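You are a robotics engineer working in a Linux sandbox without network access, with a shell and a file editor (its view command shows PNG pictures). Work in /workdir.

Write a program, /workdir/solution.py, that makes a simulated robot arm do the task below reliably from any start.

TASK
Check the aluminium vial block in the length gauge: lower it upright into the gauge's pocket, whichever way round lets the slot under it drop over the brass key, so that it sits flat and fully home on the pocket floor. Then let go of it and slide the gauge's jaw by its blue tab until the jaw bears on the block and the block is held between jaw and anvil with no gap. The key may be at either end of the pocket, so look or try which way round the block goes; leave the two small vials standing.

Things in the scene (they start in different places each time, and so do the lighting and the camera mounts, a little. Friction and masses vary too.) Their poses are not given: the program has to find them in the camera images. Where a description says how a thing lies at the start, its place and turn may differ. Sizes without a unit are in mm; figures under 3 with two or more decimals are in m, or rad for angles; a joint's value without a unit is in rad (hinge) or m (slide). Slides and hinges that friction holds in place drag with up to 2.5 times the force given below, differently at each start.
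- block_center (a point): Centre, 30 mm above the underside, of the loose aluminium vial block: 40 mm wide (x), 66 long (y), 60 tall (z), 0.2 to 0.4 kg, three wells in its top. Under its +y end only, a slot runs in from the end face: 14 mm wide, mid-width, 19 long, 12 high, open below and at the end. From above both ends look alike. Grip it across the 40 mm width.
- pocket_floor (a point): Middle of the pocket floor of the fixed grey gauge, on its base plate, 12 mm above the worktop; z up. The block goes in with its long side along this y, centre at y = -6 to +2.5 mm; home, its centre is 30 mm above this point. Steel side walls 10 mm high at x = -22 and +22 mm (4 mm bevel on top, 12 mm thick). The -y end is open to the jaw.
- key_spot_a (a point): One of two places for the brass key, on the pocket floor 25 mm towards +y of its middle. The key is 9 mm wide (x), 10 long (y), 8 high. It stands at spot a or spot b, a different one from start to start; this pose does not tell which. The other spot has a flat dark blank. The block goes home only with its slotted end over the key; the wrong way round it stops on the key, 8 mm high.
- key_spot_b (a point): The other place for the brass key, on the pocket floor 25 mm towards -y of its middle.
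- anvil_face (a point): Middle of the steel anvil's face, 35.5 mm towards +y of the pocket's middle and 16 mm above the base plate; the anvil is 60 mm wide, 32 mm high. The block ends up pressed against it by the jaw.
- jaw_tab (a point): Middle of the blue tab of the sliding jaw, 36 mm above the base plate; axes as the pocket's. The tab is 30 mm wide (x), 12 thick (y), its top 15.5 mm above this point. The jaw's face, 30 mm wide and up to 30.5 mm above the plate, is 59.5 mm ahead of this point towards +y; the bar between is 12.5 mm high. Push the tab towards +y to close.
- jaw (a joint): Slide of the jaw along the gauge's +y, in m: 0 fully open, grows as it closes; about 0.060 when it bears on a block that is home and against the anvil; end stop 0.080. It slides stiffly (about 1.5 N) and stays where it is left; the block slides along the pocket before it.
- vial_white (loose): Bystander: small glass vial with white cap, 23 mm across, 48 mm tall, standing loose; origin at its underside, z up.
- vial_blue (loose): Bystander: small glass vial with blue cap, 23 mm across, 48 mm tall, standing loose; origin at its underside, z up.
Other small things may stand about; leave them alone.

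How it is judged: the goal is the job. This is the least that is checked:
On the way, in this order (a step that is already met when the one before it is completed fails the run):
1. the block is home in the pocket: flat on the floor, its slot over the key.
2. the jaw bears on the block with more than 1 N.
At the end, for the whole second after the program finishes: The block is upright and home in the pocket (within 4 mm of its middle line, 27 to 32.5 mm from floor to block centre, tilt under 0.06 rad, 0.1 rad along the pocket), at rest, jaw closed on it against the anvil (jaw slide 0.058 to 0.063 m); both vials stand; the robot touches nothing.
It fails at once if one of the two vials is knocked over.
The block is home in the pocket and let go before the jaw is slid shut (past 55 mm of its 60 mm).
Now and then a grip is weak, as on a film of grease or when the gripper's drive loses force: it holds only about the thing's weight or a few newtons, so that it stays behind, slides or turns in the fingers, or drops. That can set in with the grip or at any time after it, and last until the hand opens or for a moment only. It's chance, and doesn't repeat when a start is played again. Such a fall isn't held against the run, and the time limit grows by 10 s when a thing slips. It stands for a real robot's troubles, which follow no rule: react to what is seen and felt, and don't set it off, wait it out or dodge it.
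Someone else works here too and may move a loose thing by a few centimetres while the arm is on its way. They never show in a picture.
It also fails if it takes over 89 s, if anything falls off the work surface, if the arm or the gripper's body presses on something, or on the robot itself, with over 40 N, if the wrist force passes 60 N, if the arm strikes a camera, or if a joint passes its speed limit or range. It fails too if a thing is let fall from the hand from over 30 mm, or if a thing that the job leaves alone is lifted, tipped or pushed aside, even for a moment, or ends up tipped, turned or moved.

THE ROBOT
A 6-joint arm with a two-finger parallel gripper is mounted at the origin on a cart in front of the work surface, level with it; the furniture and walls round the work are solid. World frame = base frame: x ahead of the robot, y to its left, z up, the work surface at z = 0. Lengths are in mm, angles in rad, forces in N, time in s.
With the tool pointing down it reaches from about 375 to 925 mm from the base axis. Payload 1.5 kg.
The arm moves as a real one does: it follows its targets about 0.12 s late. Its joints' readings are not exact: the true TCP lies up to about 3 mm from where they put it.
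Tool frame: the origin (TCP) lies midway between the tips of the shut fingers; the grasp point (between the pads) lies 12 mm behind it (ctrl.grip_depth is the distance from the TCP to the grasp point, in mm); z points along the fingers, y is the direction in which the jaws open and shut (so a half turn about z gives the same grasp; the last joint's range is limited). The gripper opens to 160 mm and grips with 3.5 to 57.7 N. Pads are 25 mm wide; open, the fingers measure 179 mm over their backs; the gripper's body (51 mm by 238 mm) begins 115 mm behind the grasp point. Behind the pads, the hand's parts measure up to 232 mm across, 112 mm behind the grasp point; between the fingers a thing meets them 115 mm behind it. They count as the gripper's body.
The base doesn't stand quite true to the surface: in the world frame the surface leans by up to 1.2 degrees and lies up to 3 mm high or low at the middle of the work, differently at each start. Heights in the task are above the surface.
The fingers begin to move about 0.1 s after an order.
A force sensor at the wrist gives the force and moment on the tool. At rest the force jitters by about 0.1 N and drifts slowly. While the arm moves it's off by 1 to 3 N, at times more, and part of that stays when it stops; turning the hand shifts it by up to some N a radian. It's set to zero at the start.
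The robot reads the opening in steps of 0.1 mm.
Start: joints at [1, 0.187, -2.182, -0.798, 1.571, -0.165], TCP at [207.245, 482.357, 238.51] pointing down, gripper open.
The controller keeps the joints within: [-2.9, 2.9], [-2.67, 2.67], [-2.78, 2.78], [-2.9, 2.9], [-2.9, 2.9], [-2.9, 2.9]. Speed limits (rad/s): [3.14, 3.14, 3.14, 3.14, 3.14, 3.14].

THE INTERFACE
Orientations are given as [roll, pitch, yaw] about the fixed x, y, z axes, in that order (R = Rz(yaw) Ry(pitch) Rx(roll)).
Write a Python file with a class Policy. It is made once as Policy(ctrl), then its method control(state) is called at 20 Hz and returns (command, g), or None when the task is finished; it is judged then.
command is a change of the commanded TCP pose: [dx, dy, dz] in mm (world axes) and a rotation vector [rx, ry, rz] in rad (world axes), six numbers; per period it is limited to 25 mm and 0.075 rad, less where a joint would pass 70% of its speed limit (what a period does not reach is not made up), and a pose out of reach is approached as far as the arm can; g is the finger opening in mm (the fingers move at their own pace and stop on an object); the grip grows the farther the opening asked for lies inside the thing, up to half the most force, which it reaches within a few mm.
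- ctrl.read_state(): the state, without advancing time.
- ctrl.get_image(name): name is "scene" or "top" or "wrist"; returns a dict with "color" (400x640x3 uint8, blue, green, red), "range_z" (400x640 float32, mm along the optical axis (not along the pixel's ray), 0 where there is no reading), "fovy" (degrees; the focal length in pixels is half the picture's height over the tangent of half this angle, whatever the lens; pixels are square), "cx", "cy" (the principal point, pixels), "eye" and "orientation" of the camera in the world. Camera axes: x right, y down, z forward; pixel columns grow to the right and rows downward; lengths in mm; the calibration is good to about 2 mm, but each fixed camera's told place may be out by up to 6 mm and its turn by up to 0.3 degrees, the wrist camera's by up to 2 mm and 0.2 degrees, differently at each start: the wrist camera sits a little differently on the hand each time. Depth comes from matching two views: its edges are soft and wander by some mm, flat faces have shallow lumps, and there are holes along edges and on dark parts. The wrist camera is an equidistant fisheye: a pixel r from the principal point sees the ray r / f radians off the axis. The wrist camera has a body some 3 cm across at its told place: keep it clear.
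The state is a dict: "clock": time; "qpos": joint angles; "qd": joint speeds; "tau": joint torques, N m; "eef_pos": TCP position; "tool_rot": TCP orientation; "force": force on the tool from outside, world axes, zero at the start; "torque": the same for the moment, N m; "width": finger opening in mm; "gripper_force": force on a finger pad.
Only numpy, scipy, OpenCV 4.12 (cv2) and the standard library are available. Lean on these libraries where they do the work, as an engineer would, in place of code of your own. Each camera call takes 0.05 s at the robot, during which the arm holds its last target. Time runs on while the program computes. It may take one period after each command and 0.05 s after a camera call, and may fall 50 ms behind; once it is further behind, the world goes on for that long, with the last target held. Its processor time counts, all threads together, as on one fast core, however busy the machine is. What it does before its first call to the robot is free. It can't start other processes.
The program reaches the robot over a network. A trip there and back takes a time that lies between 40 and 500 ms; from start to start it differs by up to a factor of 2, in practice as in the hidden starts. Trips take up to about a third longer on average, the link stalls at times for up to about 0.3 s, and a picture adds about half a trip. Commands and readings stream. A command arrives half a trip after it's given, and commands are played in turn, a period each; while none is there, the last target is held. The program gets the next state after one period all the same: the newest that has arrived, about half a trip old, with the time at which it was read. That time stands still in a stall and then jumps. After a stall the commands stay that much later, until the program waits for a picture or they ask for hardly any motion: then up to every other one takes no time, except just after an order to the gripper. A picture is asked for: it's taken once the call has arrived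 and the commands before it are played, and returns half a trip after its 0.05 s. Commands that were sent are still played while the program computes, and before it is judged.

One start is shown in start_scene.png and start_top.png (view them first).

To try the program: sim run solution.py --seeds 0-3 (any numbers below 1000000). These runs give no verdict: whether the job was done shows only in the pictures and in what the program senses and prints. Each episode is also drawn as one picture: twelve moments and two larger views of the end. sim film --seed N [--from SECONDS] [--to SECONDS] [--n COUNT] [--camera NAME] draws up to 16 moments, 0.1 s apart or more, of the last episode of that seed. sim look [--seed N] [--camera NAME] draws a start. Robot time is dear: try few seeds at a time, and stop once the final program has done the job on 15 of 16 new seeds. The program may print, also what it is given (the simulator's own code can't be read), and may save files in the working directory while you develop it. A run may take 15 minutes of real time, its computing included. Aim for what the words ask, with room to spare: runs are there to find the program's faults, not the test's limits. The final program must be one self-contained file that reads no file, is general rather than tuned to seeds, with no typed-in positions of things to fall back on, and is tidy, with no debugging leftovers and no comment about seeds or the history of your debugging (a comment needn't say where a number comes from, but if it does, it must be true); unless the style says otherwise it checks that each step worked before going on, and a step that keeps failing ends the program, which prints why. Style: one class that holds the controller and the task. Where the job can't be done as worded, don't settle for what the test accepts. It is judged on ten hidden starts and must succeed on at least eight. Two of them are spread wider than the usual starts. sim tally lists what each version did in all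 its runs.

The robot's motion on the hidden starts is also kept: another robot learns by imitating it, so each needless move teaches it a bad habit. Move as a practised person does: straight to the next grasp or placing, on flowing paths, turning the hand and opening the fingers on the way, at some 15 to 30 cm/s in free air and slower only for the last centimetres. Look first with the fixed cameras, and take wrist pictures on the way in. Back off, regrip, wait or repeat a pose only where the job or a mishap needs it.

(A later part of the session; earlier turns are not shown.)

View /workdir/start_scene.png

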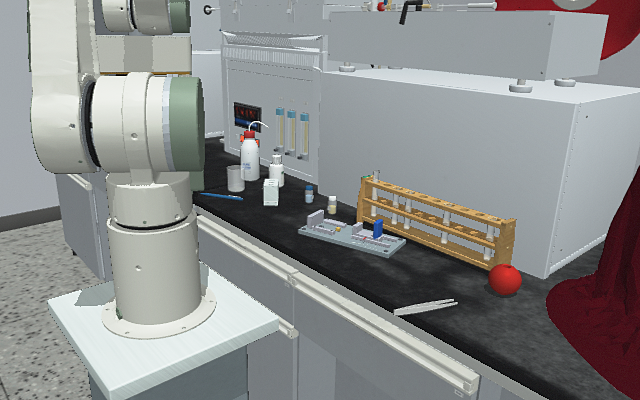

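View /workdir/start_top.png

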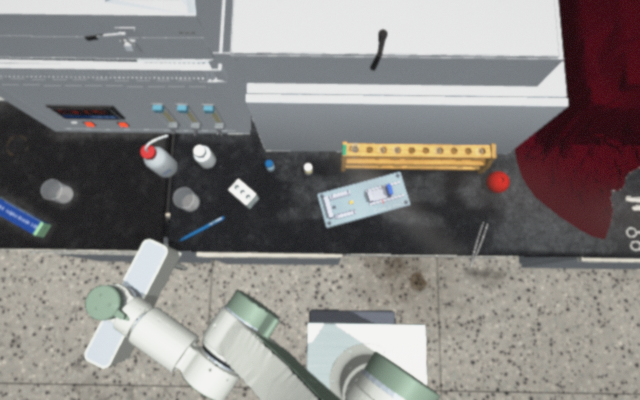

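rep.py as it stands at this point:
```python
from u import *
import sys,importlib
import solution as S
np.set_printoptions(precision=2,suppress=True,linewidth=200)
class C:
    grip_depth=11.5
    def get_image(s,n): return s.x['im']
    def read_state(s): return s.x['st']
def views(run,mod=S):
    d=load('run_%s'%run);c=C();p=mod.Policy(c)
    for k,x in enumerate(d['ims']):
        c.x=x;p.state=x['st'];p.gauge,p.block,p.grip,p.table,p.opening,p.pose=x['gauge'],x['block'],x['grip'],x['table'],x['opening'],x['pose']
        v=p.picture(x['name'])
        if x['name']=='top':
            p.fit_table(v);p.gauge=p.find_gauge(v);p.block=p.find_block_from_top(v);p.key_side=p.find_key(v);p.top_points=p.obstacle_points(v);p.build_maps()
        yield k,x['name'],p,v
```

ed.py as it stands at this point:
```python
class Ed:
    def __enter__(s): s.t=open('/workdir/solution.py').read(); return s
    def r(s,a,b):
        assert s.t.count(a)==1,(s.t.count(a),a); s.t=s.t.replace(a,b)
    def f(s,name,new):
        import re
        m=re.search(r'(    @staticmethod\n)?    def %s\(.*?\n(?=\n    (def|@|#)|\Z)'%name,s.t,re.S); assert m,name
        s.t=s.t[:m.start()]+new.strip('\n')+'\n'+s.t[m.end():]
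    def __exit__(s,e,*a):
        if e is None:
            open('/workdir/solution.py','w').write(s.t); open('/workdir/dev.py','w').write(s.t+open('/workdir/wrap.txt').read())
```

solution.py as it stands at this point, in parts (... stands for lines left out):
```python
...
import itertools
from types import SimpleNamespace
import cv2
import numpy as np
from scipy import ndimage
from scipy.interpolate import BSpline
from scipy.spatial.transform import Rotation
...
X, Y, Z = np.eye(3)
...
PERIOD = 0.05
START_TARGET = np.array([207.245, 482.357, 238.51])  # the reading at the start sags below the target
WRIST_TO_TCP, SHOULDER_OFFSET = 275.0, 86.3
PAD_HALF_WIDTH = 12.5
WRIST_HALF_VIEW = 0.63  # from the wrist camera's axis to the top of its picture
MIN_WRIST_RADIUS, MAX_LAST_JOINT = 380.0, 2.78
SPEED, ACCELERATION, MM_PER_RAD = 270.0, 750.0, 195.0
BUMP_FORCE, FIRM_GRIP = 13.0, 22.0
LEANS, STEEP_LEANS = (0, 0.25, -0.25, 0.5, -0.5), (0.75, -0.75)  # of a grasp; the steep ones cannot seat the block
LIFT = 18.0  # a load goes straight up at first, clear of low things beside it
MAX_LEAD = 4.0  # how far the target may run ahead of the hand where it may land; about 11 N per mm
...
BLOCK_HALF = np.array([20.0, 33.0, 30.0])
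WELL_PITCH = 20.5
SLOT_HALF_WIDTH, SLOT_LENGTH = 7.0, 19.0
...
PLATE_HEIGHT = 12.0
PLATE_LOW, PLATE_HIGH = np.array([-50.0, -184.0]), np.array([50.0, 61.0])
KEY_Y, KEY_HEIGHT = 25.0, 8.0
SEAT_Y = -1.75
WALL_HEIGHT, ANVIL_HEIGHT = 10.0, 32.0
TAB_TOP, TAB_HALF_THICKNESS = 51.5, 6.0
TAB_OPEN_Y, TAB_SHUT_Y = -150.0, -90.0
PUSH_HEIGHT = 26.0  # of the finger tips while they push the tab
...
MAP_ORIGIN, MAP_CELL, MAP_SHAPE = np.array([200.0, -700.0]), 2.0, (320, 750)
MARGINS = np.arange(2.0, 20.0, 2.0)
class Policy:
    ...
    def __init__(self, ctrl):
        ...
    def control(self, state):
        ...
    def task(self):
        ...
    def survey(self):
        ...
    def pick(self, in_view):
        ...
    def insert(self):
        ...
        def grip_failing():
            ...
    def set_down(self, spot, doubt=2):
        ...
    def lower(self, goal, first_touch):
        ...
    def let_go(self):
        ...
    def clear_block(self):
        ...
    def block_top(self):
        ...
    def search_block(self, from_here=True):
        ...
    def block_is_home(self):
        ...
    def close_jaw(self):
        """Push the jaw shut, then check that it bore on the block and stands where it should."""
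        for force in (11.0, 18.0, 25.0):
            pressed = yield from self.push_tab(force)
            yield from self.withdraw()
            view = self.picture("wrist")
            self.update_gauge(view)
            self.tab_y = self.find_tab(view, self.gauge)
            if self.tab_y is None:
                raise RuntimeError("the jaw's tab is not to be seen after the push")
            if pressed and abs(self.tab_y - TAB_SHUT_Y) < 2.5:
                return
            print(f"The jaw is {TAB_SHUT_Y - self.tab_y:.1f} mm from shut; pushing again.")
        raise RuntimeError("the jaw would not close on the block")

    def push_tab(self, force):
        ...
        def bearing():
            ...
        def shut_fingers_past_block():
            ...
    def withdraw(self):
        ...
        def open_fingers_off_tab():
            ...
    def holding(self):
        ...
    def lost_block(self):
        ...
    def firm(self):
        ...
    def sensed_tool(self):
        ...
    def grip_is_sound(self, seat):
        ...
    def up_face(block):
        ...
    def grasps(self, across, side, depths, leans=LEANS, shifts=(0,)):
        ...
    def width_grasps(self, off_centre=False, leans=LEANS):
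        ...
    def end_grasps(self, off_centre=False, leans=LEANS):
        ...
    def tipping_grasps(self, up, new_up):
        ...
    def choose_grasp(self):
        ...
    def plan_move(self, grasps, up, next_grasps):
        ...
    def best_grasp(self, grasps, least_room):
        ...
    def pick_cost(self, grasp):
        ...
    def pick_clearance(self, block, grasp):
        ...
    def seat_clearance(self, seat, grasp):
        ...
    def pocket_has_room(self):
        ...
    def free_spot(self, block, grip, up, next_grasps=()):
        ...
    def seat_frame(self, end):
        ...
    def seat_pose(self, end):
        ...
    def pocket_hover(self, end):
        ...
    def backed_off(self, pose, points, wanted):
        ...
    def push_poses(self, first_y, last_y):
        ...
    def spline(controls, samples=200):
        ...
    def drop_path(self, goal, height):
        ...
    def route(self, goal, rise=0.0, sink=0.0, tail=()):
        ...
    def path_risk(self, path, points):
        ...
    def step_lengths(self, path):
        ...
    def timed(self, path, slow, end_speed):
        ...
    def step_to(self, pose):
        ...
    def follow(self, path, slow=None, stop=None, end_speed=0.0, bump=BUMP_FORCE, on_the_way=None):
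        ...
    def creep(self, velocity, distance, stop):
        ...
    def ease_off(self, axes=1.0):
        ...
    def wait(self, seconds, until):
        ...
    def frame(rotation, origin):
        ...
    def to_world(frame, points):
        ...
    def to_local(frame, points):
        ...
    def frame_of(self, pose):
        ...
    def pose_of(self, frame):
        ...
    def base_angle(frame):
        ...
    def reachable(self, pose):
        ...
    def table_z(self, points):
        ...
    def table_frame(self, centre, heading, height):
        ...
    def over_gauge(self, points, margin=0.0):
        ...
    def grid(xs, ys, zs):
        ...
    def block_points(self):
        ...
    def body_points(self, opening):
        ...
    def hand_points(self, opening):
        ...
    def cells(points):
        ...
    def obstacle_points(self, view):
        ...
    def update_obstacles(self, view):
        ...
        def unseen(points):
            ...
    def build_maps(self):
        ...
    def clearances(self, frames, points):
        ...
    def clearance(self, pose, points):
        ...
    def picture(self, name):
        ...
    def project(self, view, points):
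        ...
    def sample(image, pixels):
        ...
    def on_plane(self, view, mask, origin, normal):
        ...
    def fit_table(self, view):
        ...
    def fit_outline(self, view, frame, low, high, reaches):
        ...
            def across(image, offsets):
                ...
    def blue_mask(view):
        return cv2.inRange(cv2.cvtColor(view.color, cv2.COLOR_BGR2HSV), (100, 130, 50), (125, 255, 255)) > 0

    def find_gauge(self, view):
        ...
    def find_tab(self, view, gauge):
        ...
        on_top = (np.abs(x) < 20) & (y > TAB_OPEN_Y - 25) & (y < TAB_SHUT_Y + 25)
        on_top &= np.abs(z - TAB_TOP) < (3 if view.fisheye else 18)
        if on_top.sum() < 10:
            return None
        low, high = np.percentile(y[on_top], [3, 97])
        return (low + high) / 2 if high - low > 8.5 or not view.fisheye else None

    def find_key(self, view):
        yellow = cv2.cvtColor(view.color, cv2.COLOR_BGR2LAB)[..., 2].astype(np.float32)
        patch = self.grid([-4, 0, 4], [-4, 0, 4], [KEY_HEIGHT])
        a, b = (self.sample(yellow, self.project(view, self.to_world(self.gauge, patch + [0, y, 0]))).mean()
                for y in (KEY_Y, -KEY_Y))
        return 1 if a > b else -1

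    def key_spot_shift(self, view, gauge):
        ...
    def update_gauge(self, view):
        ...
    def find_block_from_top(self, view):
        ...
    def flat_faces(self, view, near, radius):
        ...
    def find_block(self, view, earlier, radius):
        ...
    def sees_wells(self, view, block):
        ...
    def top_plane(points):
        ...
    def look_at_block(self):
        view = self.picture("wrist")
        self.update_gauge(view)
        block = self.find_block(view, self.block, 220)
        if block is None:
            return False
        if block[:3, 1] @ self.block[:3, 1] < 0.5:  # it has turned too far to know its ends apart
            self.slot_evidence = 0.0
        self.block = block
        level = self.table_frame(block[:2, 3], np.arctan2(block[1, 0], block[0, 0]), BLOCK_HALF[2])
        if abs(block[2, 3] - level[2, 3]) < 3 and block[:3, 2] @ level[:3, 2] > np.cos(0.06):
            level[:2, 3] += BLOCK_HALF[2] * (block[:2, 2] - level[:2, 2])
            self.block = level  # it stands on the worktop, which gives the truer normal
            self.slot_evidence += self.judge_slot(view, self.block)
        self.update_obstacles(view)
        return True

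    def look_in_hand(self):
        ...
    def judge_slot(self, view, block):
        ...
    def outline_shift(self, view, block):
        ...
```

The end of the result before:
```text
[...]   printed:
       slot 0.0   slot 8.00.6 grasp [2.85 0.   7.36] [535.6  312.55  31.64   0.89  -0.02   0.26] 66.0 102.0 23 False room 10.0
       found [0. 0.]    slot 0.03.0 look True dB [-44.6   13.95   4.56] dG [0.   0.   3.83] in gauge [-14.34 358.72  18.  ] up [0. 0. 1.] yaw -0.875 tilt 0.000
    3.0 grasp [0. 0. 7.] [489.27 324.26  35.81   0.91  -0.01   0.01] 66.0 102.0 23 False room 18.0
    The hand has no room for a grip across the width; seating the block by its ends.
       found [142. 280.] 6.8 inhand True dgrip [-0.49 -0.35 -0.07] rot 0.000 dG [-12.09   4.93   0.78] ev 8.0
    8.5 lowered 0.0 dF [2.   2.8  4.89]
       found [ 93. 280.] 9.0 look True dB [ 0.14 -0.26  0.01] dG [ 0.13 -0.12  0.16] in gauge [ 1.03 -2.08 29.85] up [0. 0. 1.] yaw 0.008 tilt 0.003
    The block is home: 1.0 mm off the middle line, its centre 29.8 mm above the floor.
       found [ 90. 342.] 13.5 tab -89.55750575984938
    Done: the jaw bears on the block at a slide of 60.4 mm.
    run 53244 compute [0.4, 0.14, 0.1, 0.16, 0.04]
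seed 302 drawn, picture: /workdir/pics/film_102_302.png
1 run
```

```bash
cd /workdir; cat > t12.py <<'E'
from rep import *
V=list(views(37085));k,n,p,v=V[-1]
p.update_gauge(v)
P=p.to_local(p.gauge,v.points[p.blue_mask(v)]);P=P[np.isfinite(P[:,0])];print(len(P))
for z in range(40,58,2):
    q=P[(P[:,2]>z)&(P[:,2]<z+2)&(abs(P[:,0])<20)]
    if len(q): print(z,len(q),np.percentile(q[:,1],[3,50,97]))
I=v.color.copy();J=I.copy();J[p.blue_mask(v)]=(0,0,255)
c=p.project(v,p.to_world(p.gauge,np.array([0,-90,50.]))).astype(int);s=np.s_[c[1]-40:c[1]+40,c[0]-40:c[0]+40]
cv2.imwrite('m.png',cv2.resize(np.hstack([I[s],J[s],hm(v.height,0,80)[s]]),None,fx=5,fy=5,interpolation=0))
print(cv2.cvtColor(I,cv2.COLOR_BGR2HSV)[c[1]-8:c[1]+8,c[0]])
for r in (2512,53244):
  for k,n,p,v in views(r):
    if k==4: p.tab_y=-140;p.picture=lambda n,v=v:v;p.look_in_hand()
    if k in(0,4):
      if p.camera_in_hand is None: p.camera_in_hand=V[-1][2].camera_in_hand.copy()
      print(r,k,p.gauge[:3,3],np.arctan2(p.gauge[1,0],p.gauge[0,0]),[int(p.seat_clearance(p.pose_of(p.seat_frame(1)@g.frame),g)) for g in p.width_grasps() if g.opening==76])
      for P in (p.top_points,p.wrist_points):
        q=P[(abs(P[:,1]-p.gauge[1,3])<50)&(P[:,2]>155)&(P[:,2]<240)]
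        if len(q): print('  wall',np.percentile(q[:,0],[0,50]))
        q=P[(abs(P[:,1]-p.gauge[1,3])<50)&(P[:,2]>100)&(P[:,2]<155)]
        if len(q): print('  rack',np.percentile(q[:,0],[0,50]),q[q[:,0]<610,2].max(initial=0))
      if k==0: p.camera_in_hand=None
E
python t12.py
```

View /workdir/m.png

```text
0
[[114  84 195]
 [113 102 217]
 [112 114 239]
 [111 114 244]
 [110 117 248]
 [110 117 249]
 [110 119 249]
 [110 118 248]
 [111 121 247]
 [110 121 246]
 [111 119 245]
 [112 122 243]
 [111 121 244]
 [112 121 238]
 [113 112 225]
 [114  81 193]]
2512 0 [ 510.02 -102.61   11.11] -0.1485167327394575 [-1, -1, -1, -1, -1, -1, -1, -1, -1, -1, -1, -1, -1, -1, -1, -1, -1, -1, -1, -1, -1, -1]
  wall [622.94 625.61]
  rack [586.86 614.4 ] 121.80647
2512 4 [ 511.34 -100.28   10.84] -0.14257696329412337 [-1, -1, -1, -1, -1, -1, -1, -1, -1, -1, -1, -1, -1, -1, -1, -1, -1, -1, -1, -1, -1, -1]
  wall [624.27 626.79]
  rack [588.71 588.89] 101.09678
  wall [626.18 627.22]
  rack [585.61 615.23] 118.061279296875
53244 0 [517.03 -33.57   5.66] 0.03663942060241707 [-1, -1, -1, -1, -1, -1, -1, -1, -1, -1, -1, -1, -1, -1, -1, -1, -1, -1, -1, -1, -1, -1]
  wall [633.79 638.78]
  rack [597.15 627.01] 119.15503
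53244 4 [504.94 -28.64  10.27] 0.03998000480787807 [-1, -1, -1, -1, -1, -1, -1, -1, -1, -1, -1, -1, -1, -1, -1, -1, -1, -1, -1, -1, -1, -1]
  wall [621.83 626.62]
  rack [587.11 629.61] 110.084984
  wall [624.   625.06]
  rack [584.16 611.25] 118.54512023925781
```

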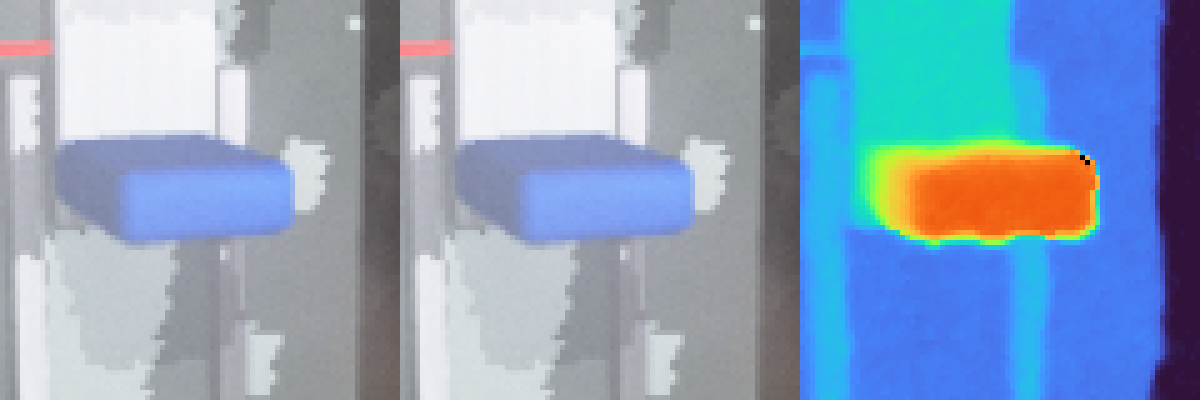

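```bash
cd /workdir; cat > t13.py <<'E'
from rep import *
import glob,os
fs=sorted(glob.glob('data/run_*.pkl'),key=os.path.getmtime)[-45:]
def mask(t): return lambda view: cv2.inRange(cv2.cvtColor(view.color, cv2.COLOR_BGR2HSV), (100, t, 50), (125, 255, 255)) > 0
for f in fs:
    r=f.split('_')[-1][:-4]; out=[]
    try:
      for k,n,p,v in views(r):
        if k==0:
            hsv=cv2.cvtColor(v.color,cv2.COLOR_BGR2HSV); m=mask(70)(v)&(np.linalg.norm(p.to_local(p.gauge,v.points)-[0,p.tab_y,45],axis=2)<25)
            out.append('top sat %d'%np.median(hsv[m][:,1]))
            g0=p.gauge
            for t in (130,90,70):
                p.blue_mask=mask(t);g=p.find_gauge(v);out.append('None' if g is None else '%.1f/%.1f'%(np.linalg.norm(g[:3,3]-g0[:3,3]),p.tab_y))
            del p.blue_mask
      p.update_gauge(v);L=p.to_local(p.gauge,v.points);m=(np.abs(L-[0,-90,51.5])<[12,4,3]).all(2)
      if m.sum()>10:
        out.append('| wrist sat %d'%np.median(cv2.cvtColor(v.color,cv2.COLOR_BGR2HSV)[m][:,1]))
        for t in (130,90,70,50):
            p.blue_mask=mask(t);y=p.find_tab(v,p.gauge);out.append('None' if y is None else '%.1f'%y)
    except Exception as e: out.append(repr(e))
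    print(r,*out)
E
python t13.py
```

```text
0 top sat 147 0.0/-137.7 0.0/-138.6 0.0/-138.7 | wrist sat 212 -89.7 -89.7 -89.7 -89.7
15007 top sat 170 0.0/-138.2 0.0/-137.9 0.0/-137.9
49322 top sat 162 0.0/-145.4 0.0/-145.1 0.0/-145.0
52998 top sat 174 0.0/-148.3 0.1/-148.5 0.0/-148.4
50897 top sat 160 0.0/-140.8 0.0/-141.0 0.1/-142.1
35591 top sat 159 0.0/-128.1 0.1/-127.9 0.0/-127.4 | wrist sat 219 -89.8 -89.8 -89.8 -89.8
29505 top sat 166 0.0/-142.4 0.0/-143.3 0.0/-143.3 | wrist sat 213 -88.9 -88.9 -88.9 -88.9
43369 top sat 183 0.0/-136.3 0.1/-135.8 0.0/-135.8 | wrist sat 219 -89.6 -89.6 -89.6 -89.6
38497 top sat 170 0.0/-128.5 0.0/-128.5 0.0/-128.5 | wrist sat 151 -90.1 -90.1 -90.1 -90.1
3725 top sat 157 0.0/-127.8 0.0/-127.7 0.0/-127.7 | wrist sat 188 -89.9 -89.9 -89.9 -89.9
51531 top sat 178 0.0/-147.7 0.1/-147.6 0.1/-147.6
5090 top sat 146 0.0/-131.8 0.0/-133.0 0.0/-133.0
61274 top sat 166 0.0/-141.6 0.0/-143.0 0.0/-143.3
50322 top sat 178 0.0/-147.7 0.1/-147.6 0.1/-147.6 | wrist sat 154 -89.0 -89.0 -89.1 -89.1
46904 top sat 146 0.0/-131.8 0.0/-133.0 0.0/-133.0 | wrist sat 179 -89.1 -89.5 -89.5 -89.5
45690 top sat 166 0.0/-141.6 0.0/-143.0 0.0/-143.3 | wrist sat 166 None None None None
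64343 top sat 123 0.0/-137.0 0.0/-138.5 0.0/-138.6 | wrist sat 198 -89.4 -89.4 -89.4 -89.4
39197 top sat 149 0.0/-132.5 0.0/-133.8 0.0/-134.0 | wrist sat 201 -88.8 -88.8 -88.8 -88.8
17705 top sat 156 0.0/-137.4 0.0/-137.3 0.0/-138.2 | wrist sat 220 -88.7 -88.7 -88.7 -88.7
49866 top sat 170 0.0/-147.9 0.0/-148.0 0.1/-148.0 | wrist sat 204 -89.5 -89.8 -89.8 -89.8
28072 top sat 159 0.0/-137.9 0.0/-139.9 0.0/-140.0 | wrist sat 211 -89.0 -89.0 -89.0 -89.0
28129 top sat 164 0.0/-133.2 0.0/-132.5 0.0/-132.5 | wrist sat 220 -89.6 -89.6 -89.6 -89.6
49954 top sat 170 0.0/-128.5 0.0/-128.5 0.0/-128.5 | wrist sat 171 -89.6 -89.7 -89.7 -89.7
25744 top sat 174 0.0/-148.3 0.1/-148.5 0.0/-148.4 | wrist sat 215 -89.8 -89.8 -89.8 -89.8
63131 top sat 188 0.0/-136.3 0.1/-136.2 0.0/-136.3 | wrist sat 218 -89.6 -89.6 -89.6 -89.6
11547 top sat 157 0.0/-147.3 0.0/-148.5 0.0/-148.5 | wrist sat 195 -90.2 -90.2 -90.2 -90.2
35756 top sat 188 0.0/-136.3 0.1/-136.2 0.0/-136.3 | wrist sat 218 -89.6 -89.6 -89.6 -89.6
28932 top sat 157 0.0/-147.3 0.0/-148.5 0.0/-148.5 | wrist sat 197 -90.4 -90.4 -90.4 -90.4
32366 top sat 180 0.0/-126.8 0.0/-128.0 0.1/-128.0
53513 top sat 145 0.0/-146.3 0.0/-147.4 0.0/-148.5
15678 top sat 180 0.0/-126.8 0.0/-128.0 0.1/-128.0 | wrist sat 218 -89.5 -89.5 -89.5 -89.5
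61034 top sat 145 0.0/-146.3 0.0/-147.4 0.0/-148.5 | wrist sat 207 -88.6 -88.6 -88.6 -88.6
27498 top sat 172 0.0/-135.0 0.0/-135.3 0.1/-136.0 | wrist sat 180 -89.3 -89.1 -89.1 -89.1
37085 top sat 180 0.0/-147.0 0.4/-146.6 0.5/-146.5 | wrist sat 119 None -89.0 -89.0 -89.0
2512 top sat 154 0.0/-142.4 0.0/-142.2 0.0/-142.1 | wrist sat 172 -90.1 -90.1 -90.1 -90.1
53244 top sat 158 0.0/-134.5 0.0/-135.7 0.0/-135.8 | wrist sat 163 -89.6 -89.5 -89.5 -89.5
```

```bash
cd /workdir; cat > e.py <<'E'
from ed import Ed
with Ed() as e:
    e.r('(100, 130, 50)','(100, 80, 50)')
    e.r('''            view = self.picture("wrist")
            self.update_gauge(view)
            self.tab_y = self.find_tab(view, self.gauge)
            if self.tab_y is None:
                raise RuntimeError("the jaw's tab is not to be seen after the push")
''','''            self.look_at_tab()
''')
    e.r('''    def find_key(self, view):''','''    def look_at_tab(self):
        for _ in range(3):
            view = self.picture("wrist")
            self.update_gauge(view)
            self.tab_y = self.find_tab(view, self.gauge)
            if self.tab_y is not None:
                return
        raise RuntimeError("the jaw's tab is not to be seen after the push")

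    def find_key(self, view):''')
E
python e.py; cat > t14.py <<'E'
from rep import *
import glob,os
from scipy import ndimage
fs=sorted(glob.glob('data/run_*.pkl'),key=os.path.getmtime)[-60:]
seen=set()
for f in fs:
    r=f.split('_')[-1][:-4]; out=[]
    try:
      for k,n,p,v in views(r):
        if k==0:
            key=tuple((p.gauge[:2,3]/3).round())
            if key in seen: break
            seen.add(key)
            lab,_=ndimage.label(p.blue_mask(v)&(v.height>25)&(v.height<85)); c=p.project(v,p.to_world(p.gauge,np.array([0,p.tab_y,48.]))).round().astype(int)
            l=lab[c[1]-2:c[1]+3,c[0]-2:c[0]+3].max(); hsv=cv2.cvtColor(v.color,cv2.COLOR_BGR2HSV)[lab==l]
            S=lambda fr,q,im=v.gray:p.sample(im,p.project(v,p.to_world(fr,q)))
            yel=cv2.cvtColor(v.color,cv2.COLOR_BGR2LAB)[...,2].astype('f4')
            ky=[S(p.gauge,p.grid([-4,0,4],[y-4,y,y+4],[8]),yel).mean() for y in (25,-25)]
            out+=['tab px',(lab==l).sum(),np.median(hsv,0),'plate',np.percentile(S(p.gauge,p.grid([-44,44],np.linspace(-178,55,12),[0])),[20,50]).round(),'block',np.percentile(S(p.block,p.grid([-15,15],np.linspace(-28,28,6),[30])),[20,50]).round(),'key %.1f'%abs(ky[0]-ky[1])]
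        elif k>2 and n=='wrist' and k<6:
            b=p.block if p.grip is None else v.tool@p.grip
            b=p.find_block(v,b,220)
            if b is None: out.append('NONE')
            else:
                q=p.project(v,p.to_world(b,p.grid([-15,15],np.linspace(-28,28,6),[30])))
                out.append('w%d/%d'%(np.nanpercentile(p.sample(v.gray,q),20),np.nanpercentile(p.sample(cv2.cvtColor(v.color,cv2.COLOR_BGR2HSV)[...,1].astype('f4'),q),80)))
    except Exception as e: out.append(repr(e))
    if out: print(r,*out)
E
python t14.py
```

```text
0 tab px 58 [111.  148.5 214.5] plate [189. 191.] block [227. 230.] key 26.2 w250/1 w235/3 w202/6
15007 tab px 73 [110. 165. 218.] plate [186. 193.] block [242. 243.] key 31.4 w155/4 w115/5 w113/4
49322 tab px 59 [110. 161. 215.] plate [184. 192.] block [241. 242.] key 29.8 w218/10 w225/9 w235/7
52998 tab px 72 [110.  170.  211.5] plate [154. 157.] block [237. 238.] key 30.6 w250/3 w196/11 w243/5
50897 tab px 72 [109.  150.  228.5] plate [208. 212.] block [240. 242.] key 28.7 w180/12 NONE w249/3
35591 tab px 53 [110. 153. 226.] plate [205. 209.] block [241. 242.] key 28.5 w237/7 w156/14 w161/15
29505 tab px 79 [110. 155. 190.] plate [163. 165.] block [236. 238.] key 34.0 w217/3 w201/4 w197/5
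43369 tab px 74 [110.  173.5 203. ] plate [153. 160.] block [224. 226.] key 21.6 w255/0 w163/4 w240/2
38497 tab px 70 [110. 158. 205.] plate [183. 189.] block [238. 240.] key 32.2 w255/0 w167/8 w250/1
3725 tab px 74 [109. 153. 210.] plate [182. 186.] block [242. 242.] key 31.0 w184/9 w153/10 w135/10
51531 tab px 81 [109. 170. 186.] plate [172. 175.] block [229. 231.] key 30.7 w188/8 w136/7 w165/7
5090 tab px 68 [108.  141.  219.5] plate [186. 188.] block [233. 235.] key 28.7 w216/6 w251/1 w216/6
61274 tab px 68 [109. 165. 220.] plate [196. 199.] block [240. 242.] key 30.9 w255/0 w149/3 w122/4
64343 tab px 72 [112.  120.  183.5] plate [156. 161.] block [226. 231.] key 24.0 w253/1 w162/9 w240/5
39197 tab px 69 [110. 149. 192.] plate [179. 183.] block [236. 237.] key 29.1 w205/9 w169/10 w166/10
17705 tab px 60 [110. 157. 195.] plate [166. 171.] block [235. 237.] key 29.9 w208/7 w203/7 w205/8
49866 tab px 72 [109.5 164.5 205. ] plate [169. 174.] block [235. 236.] key 31.0 w167/4 w153/4 w152/4
28072 tab px 72 [110.  155.5 200.5] plate [173. 176.] block [230. 233.] key 31.3 w200/7 w155/7 w157/8
28129 tab px 63 [109. 164. 213.] plate [179. 185.] block [226. 231.] key 29.8 w227/10 w146/16 w144/15
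63131 tab px 91 [109. 172. 198.] plate [108. 124.] block [229. 231.] key 17.9 w239/5 w200/10 w201/10
11547 tab px 62 [110. 155. 215.] plate [184. 192.] block [238. 241.] key 28.6 w255/0 w255/0 w243/2
32366 tab px 66 [109.5 174.  176. ] plate [113. 116.] block [168. 172.] key 22.3 w254/0
53513 tab px 65 [111. 145. 211.] plate [183. 189.] block [237. 240.] key 29.1 w255/0 w250/1
27498 tab px 72 [109.  165.5 208.5] plate [167. 171.] block [243. 244.] key 31.2 w210/9 w179/9 w186/8
37085 tab px 85 [110. 174. 158.] plate [111. 144.] block [216. 224.] key 30.0 w254/0 w183/6 w192/5
2512 tab px 68 [111.  143.5 182.5] plate [152. 155.] block [220. 222.] key 32.4 w239/2 w186/7 w185/7
53244 tab px 57 [108. 156. 215.] plate [205. 216.] block [239. 241.] key 25.4 NONE w197/11 w196/10
```

```bash
cd /workdir; cp solution.py old_sol.py; python - <<'E'
from ed import Ed
with Ed() as e: e.r('(view.gray > 90)','(view.gray > 70)')
E
cat > t15.py <<'E'
from rep import *
import old_sol,glob,os
fs=sorted(glob.glob('data/run_*.pkl'),key=os.path.getmtime)[-60:]
D=[]
for f in fs:
    r=f.split('_')[-1][:-4]
    a=next(views(r))[2];b=next(views(r,old_sol))[2];D.append(np.abs(a.gauge-b.gauge).max())
print(len(D),np.max(D))
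E
python t15.py; rm old_sol.py; sim run solution.py --seeds 400-403 | tee log400.txt; sim run solution.py --seeds 404-407 | tee -a log400.txt; sim tally | tail -1
```

```text
36 0.16453779702482052
seed 400: ran (15.32 s, 0.44 s of it while the program computed)
  peaks (forces smoothed over 0.04 s; joint_speed as a share of its limit): {'wrist_N': 26.45, 'joint_speed': 0.33}
  printed:
    The block is home: 1.0 mm off the middle line, its centre 29.6 mm above the floor.
    Done: the jaw bears on the block at a slide of 60.5 mm.
seed 401: ran (16.47 s, 0.55 s of it while the program computed)
  peaks (forces smoothed over 0.04 s; joint_speed as a share of its limit): {'wrist_N': 23.63, 'joint_speed': 0.43}; upsets: ['vial_block was moved 19 mm at 2.1 s']
  printed:
    The grip has gone weak.
    The block is home: 1.2 mm off the middle line, its centre 30.0 mm above the floor.
    Done: the jaw bears on the block at a slide of 61.2 mm.
seed 402: ran (14.28 s, 0.56 s of it while the program computed)
  peaks (forces smoothed over 0.04 s; joint_speed as a share of its limit): {'wrist_N': 23.15, 'joint_speed': 0.33}; upsets: ['vial_block was moved 20 mm at 1.8 s']
  printed:
    The block is home: 1.0 mm off the middle line, its centre 29.9 mm above the floor.
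    Done: the jaw bears on the block at a slide of 60.8 mm.
seed 403: ran (16.5 s, 0.78 s of it while the program computed)
  peaks (forces smoothed over 0.04 s; joint_speed as a share of its limit): {'wrist_N': 24.95, 'joint_speed': 0.48}; upsets: ['vial_block was moved 28 mm at 2.3 s']
  printed:
    The block is home: 0.4 mm off the middle line, its centre 29.9 mm above the floor.
    Done: the jaw bears on the block at a slide of 60.1 mm.
seed 400 drawn, picture: /workdir/pics/film_106_400.png
seed 401 drawn, picture: /workdir/pics/film_106_401.png
seed 402 drawn, picture: /workdir/pics/film_106_402.png
seed 403 drawn, picture: /workdir/pics/film_106_403.png
4 run
seed 404: ran (13.78 s, 0.62 s of it while the program computed)
  peaks (forces smoothed over 0.04 s; joint_speed as a share of its limit): {'wrist_N': 20.42, 'joint_speed': 0.29}; upsets: ['vial_block was moved 27 mm at 1.7 s']
  printed:
    The block is home: 0.6 mm off the middle line, its centre 30.1 mm above the floor.
    Done: the jaw bears on the block at a slide of 60.9 mm.
seed 405: ran (14.27 s, 0.52 s of it while the program computed)
  peaks (forces smoothed over 0.04 s; joint_speed as a share of its limit): {'wrist_N': 29.92, 'joint_speed': 0.34}
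  printed:
    The block is home: 0.8 mm off the middle line, its centre 30.0 mm above the floor.
    Done: the jaw bears on the block at a slide of 61.0 mm.
seed 406: ran (14.62 s, 0.53 s of it while the program computed)
  peaks (forces smoothed over 0.04 s; joint_speed as a share of its limit): {'wrist_N': 21.17, 'joint_speed': 0.35}
  printed:
    The block is home: 1.4 mm off the middle line, its centre 30.0 mm above the floor.
    Done: the jaw bears on the block at a slide of 61.0 mm.
seed 407: ran (14.47 s, 0.32 s of it while the program computed)
  peaks (forces smoothed over 0.04 s; joint_speed as a share of its limit): {'wrist_N': 31.28, 'joint_speed': 0.49}
  printed:
    The block is home: 1.5 mm off the middle line, its centre 29.8 mm above the floor.
    Done: the jaw bears on the block at a slide of 60.9 mm.
seed 404 drawn, picture: /workdir/pics/film_110_404.png
seed 405 drawn, picture: /workdir/pics/film_110_405.png
seed 406 drawn, picture: /workdir/pics/film_110_406.png
seed 407 drawn, picture: /workdir/pics/film_110_407.png
4 run
version 23, solution.py as it stands: 8 runs, on seeds 400-407; peak wrist force 31 N, highest fall 0 mm, largest shift of a thing to be left alone 0 mm
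```

```bash
cd /workdir; sim run solution.py --seeds 408-411 | tee -a log400.txt; sim run solution.py --seeds 412-415 | tee -a log400.txt; sim tally | tail -1
```

View /workdir/pics/film_106_401.png

```text
seed 408: ran (15.17 s, 0.58 s of it while the program computed)
  peaks (forces smoothed over 0.04 s; joint_speed as a share of its limit): {'wrist_N': 18.2, 'joint_speed': 0.38}; upsets: ['vial_block was moved 26 mm at 1.7 s']
  printed:
    The block is home: 1.0 mm off the middle line, its centre 29.7 mm above the floor.
    Done: the jaw bears on the block at a slide of 60.4 mm.
seed 409: ran (24.66 s, 1.44 s of it while the program computed)
  peaks (forces smoothed over 0.04 s; joint_speed as a share of its limit): {'wrist_N': 29.61, 'joint_speed': 0.44}
  printed:
    The grip has gone weak.
    The block is home: 1.2 mm off the middle line, its centre 29.9 mm above the floor.
    Done: the jaw bears on the block at a slide of 60.8 mm.
seed 410: ran (13.54 s, 0.69 s of it while the program computed)
  peaks (forces smoothed over 0.04 s; joint_speed as a share of its limit): {'wrist_N': 17.83, 'joint_speed': 0.36}
  printed:
    The block is home: 1.2 mm off the middle line, its centre 29.7 mm above the floor.
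    Done: the jaw bears on the block at a slide of 60.1 mm.
seed 411: ran (15.73 s, 0.7 s of it while the program computed)
  peaks (forces smoothed over 0.04 s; joint_speed as a share of its limit): {'wrist_N': 21.37, 'joint_speed': 0.37}; upsets: ['vial_block was moved 29 mm at 2.5 s']
  printed:
    The block is home: 0.8 mm off the middle line, its centre 29.7 mm above the floor.
    Done: the jaw bears on the block at a slide of 60.2 mm.
seed 408 drawn, picture: /workdir/pics/film_114_408.png
seed 409 drawn, picture: /workdir/pics/film_114_409.png
seed 410 drawn, picture: /workdir/pics/film_114_410.png
seed 411 drawn, picture: /workdir/pics/film_114_411.png
4 run
seed 412: ran (15.67 s, 0.68 s of it while the program computed)
  peaks (forces smoothed over 0.04 s; joint_speed as a share of its limit): {'wrist_N': 21.5, 'joint_speed': 0.34}
  printed:
    The block is home: 1.2 mm off the middle line, its centre 29.7 mm above the floor.
    Done: the jaw bears on the block at a slide of 60.1 mm.
seed 413: ran (13.71 s, 0.47 s of it while the program computed)
  peaks (forces smoothed over 0.04 s; joint_speed as a share of its limit): {'wrist_N': 16.2, 'joint_speed': 0.31}; upsets: ['vial_block was moved 29 mm at 1.9 s']
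  printed:
    The block is home: 0.9 mm off the middle line, its centre 30.0 mm above the floor.
    Done: the jaw bears on the block at a slide of 60.5 mm.
seed 414: ran (15.38 s, 0.65 s of it while the program computed)
  peaks (forces smoothed over 0.04 s; joint_speed as a share of its limit): {'wrist_N': 33.56, 'joint_speed': 0.46}
  printed:
    The block is home: 1.4 mm off the middle line, its centre 29.9 mm above the floor.
    Done: the jaw bears on the block at a slide of 60.8 mm.
seed 415: ran (14.84 s, 0.44 s of it while the program computed)
  peaks (forces smoothed over 0.04 s; joint_speed as a share of its limit): {'wrist_N': 21.09, 'joint_speed': 0.54}
  printed:
    The block is home: 0.9 mm off the middle line, its centre 30.0 mm above the floor.
    Done: the jaw bears on the block at a slide of 61.3 mm.
seed 412 drawn, picture: /workdir/pics/film_118_412.png
seed 413 drawn, picture: /workdir/pics/film_118_413.png
seed 414 drawn, picture: /workdir/pics/film_118_414.png
seed 415 drawn, picture: /workdir/pics/film_118_415.png
4 run
version 23, solution.py as it stands: 16 runs, on seeds 400-415; peak wrist force 34 N, highest fall 0 mm, largest shift of a thing to be left alone 0 mm
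```

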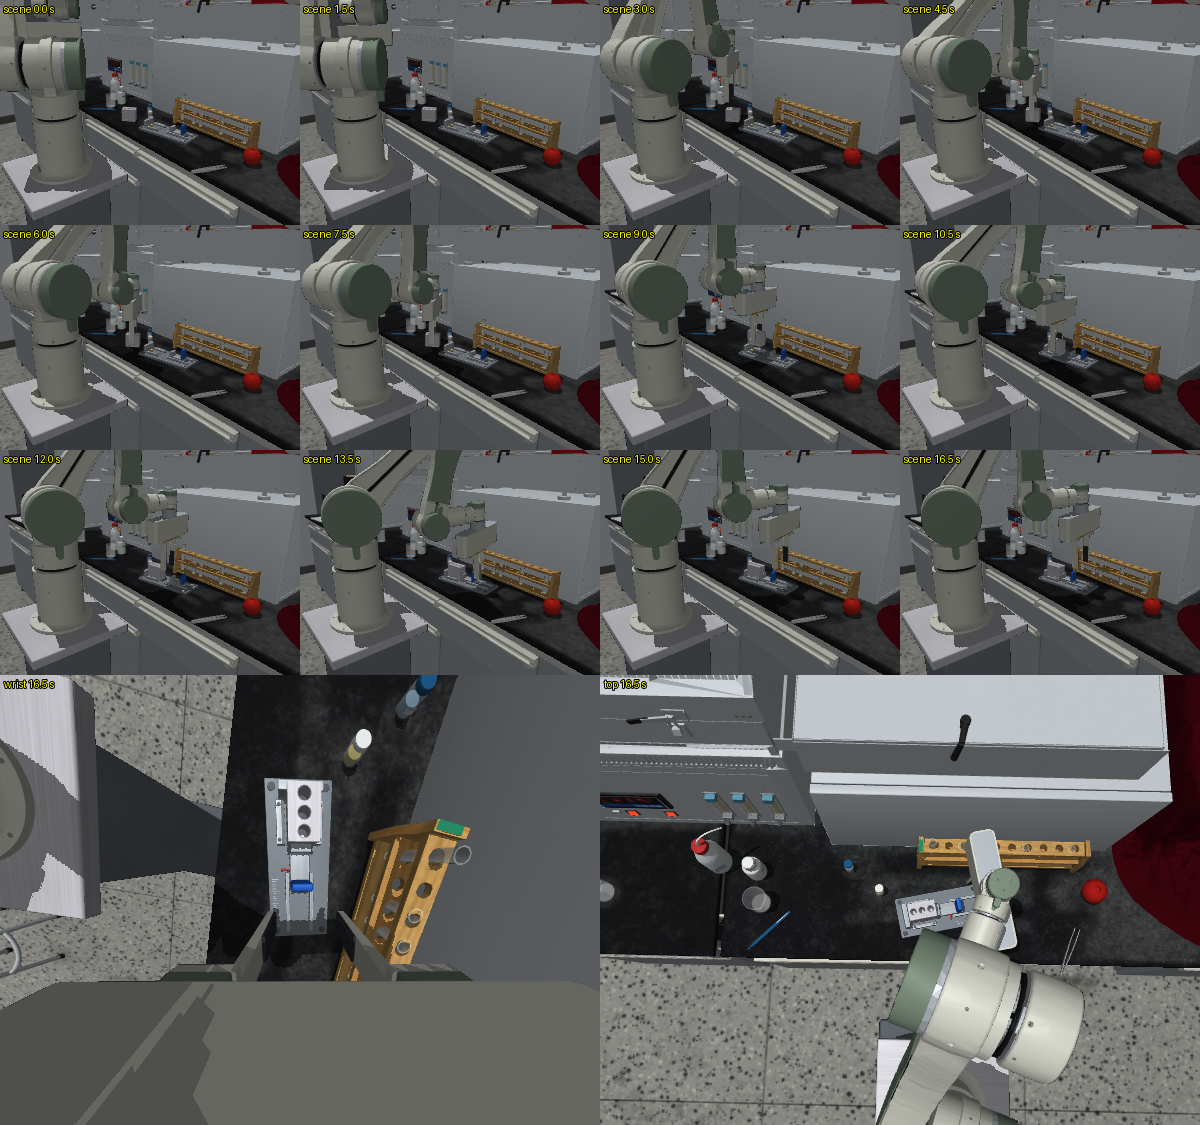

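```bash
cd /workdir; python -c "
import cv2,glob,numpy as np
T=[]
for s in range(400,416):
    I=cv2.imread(glob.glob('pics/film_*_%d.png'%s)[0]); o=np.vstack([I[675:1000,100:500],I[820:960,720:1120]]).copy(); cv2.putText(o,str(s),(5,30),0,1,(0,255,0),2); T.append(o)
cv2.imwrite('m.png',np.vstack([np.hstack(T[i:i+4]) for i in range(0,16,4)]))"
awk 'length>120' solution.py; grep -niE "seed|debug|open\(|pickle|todo" solution.py; python -m pyflakes solution.py 2>&1 | head -3; for f in $(grep -oP "def \K\w+" solution.py); do [ $(grep -c "\b$f\b" solution.py) -lt 2 ] && echo unused $f; done; wc -l solution.py; grep -c "was moved" log400.txt
```

View /workdir/m.png

```text
unused __init__
unused control
1218 solution.py
7
```

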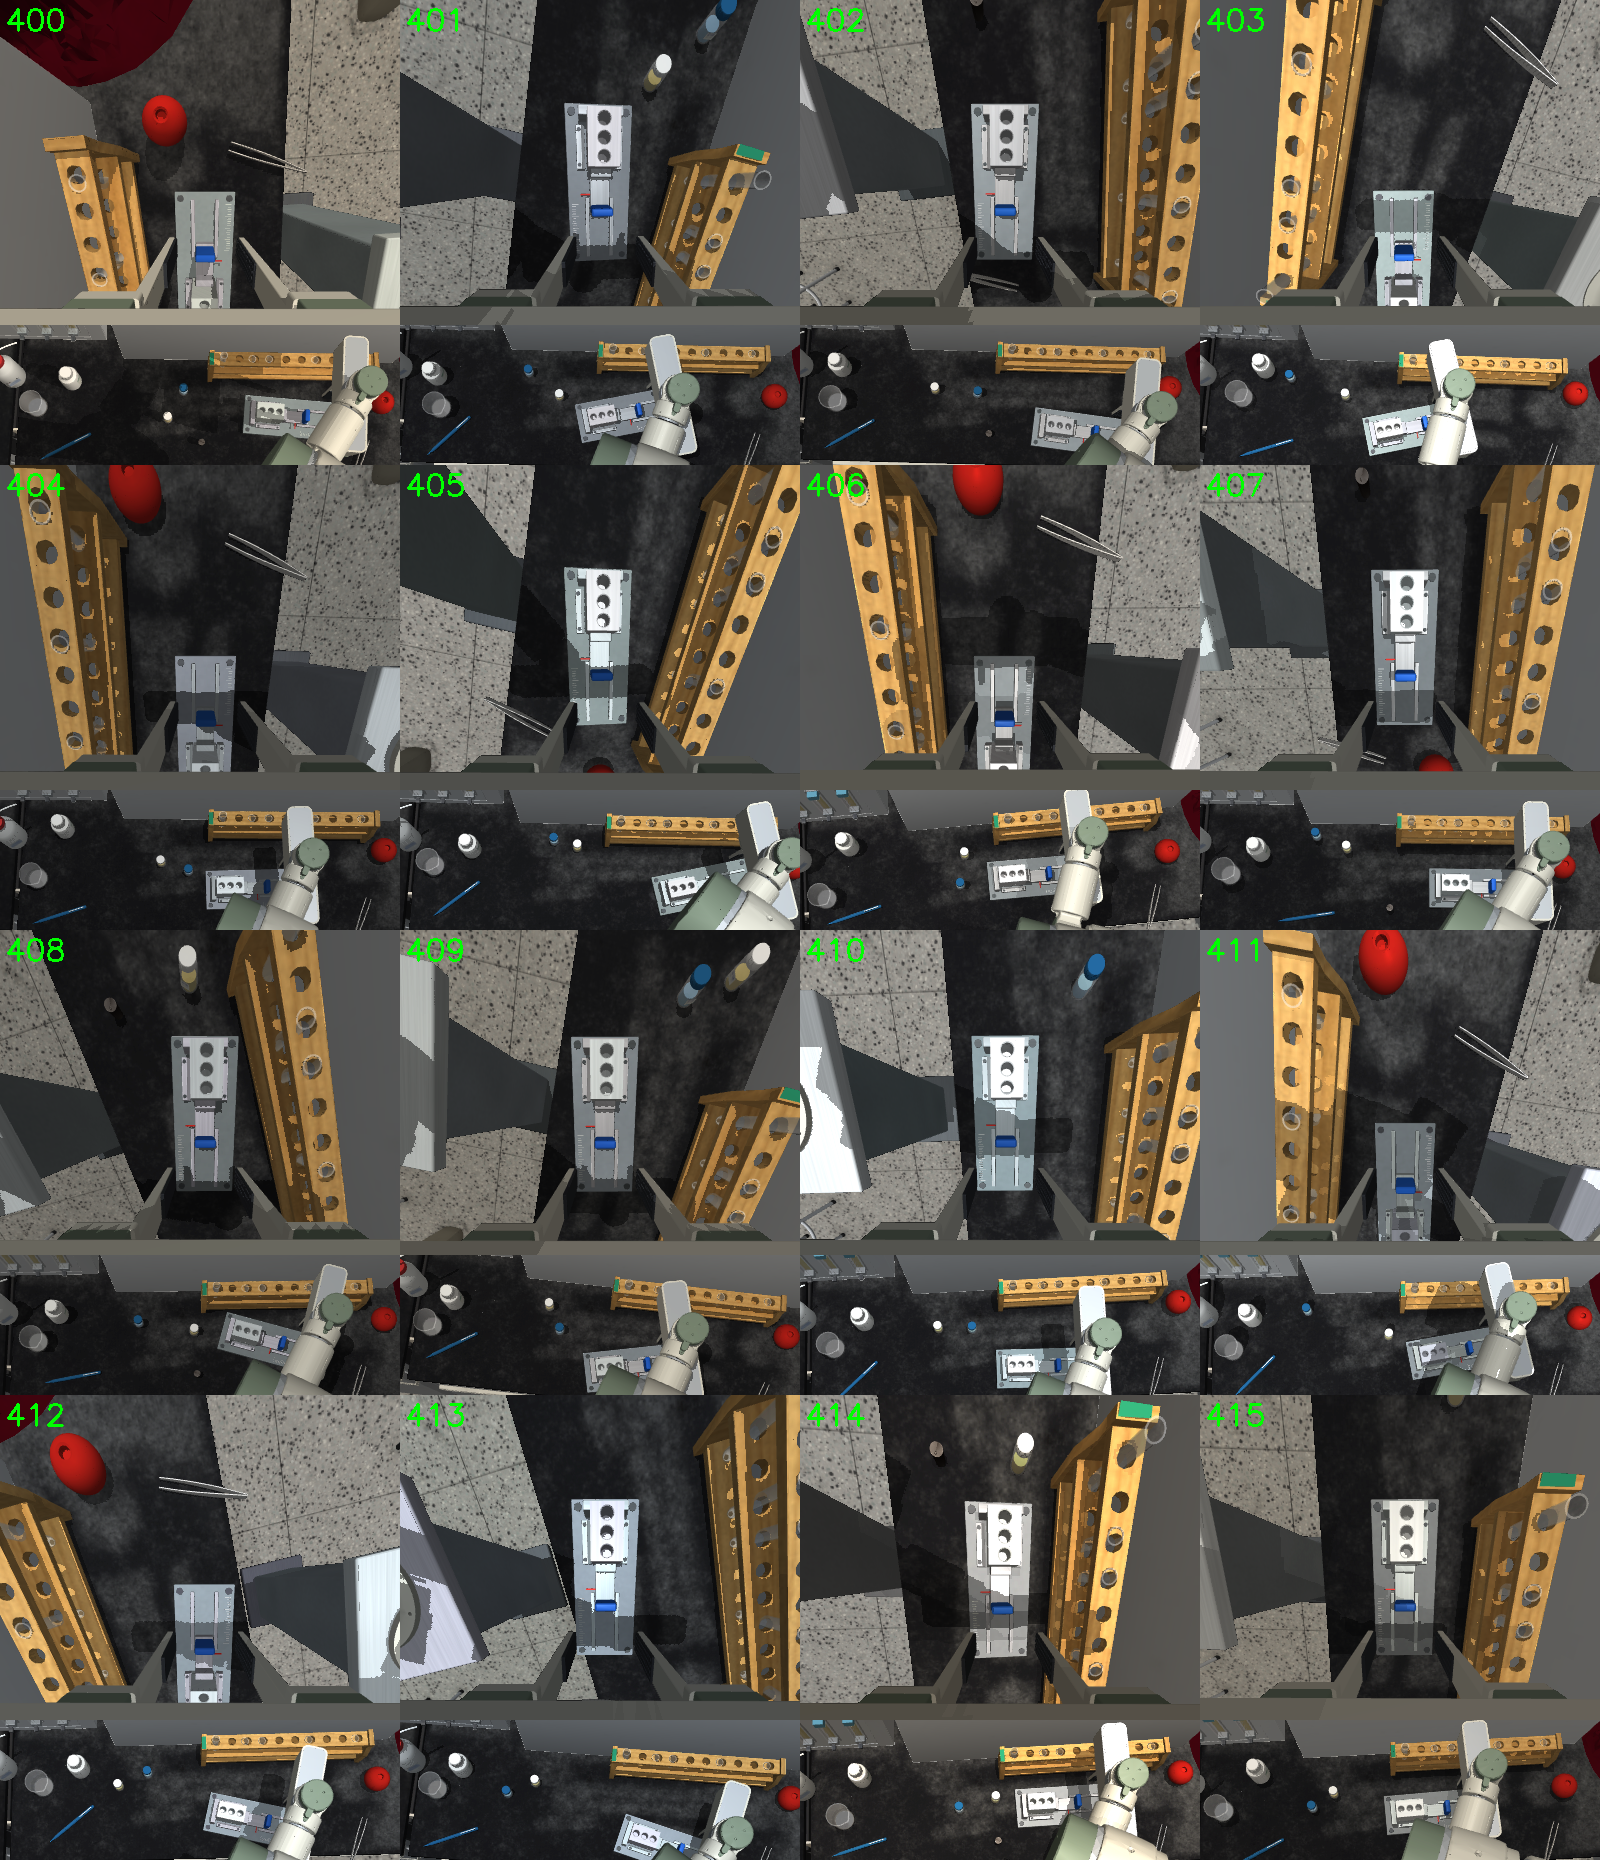

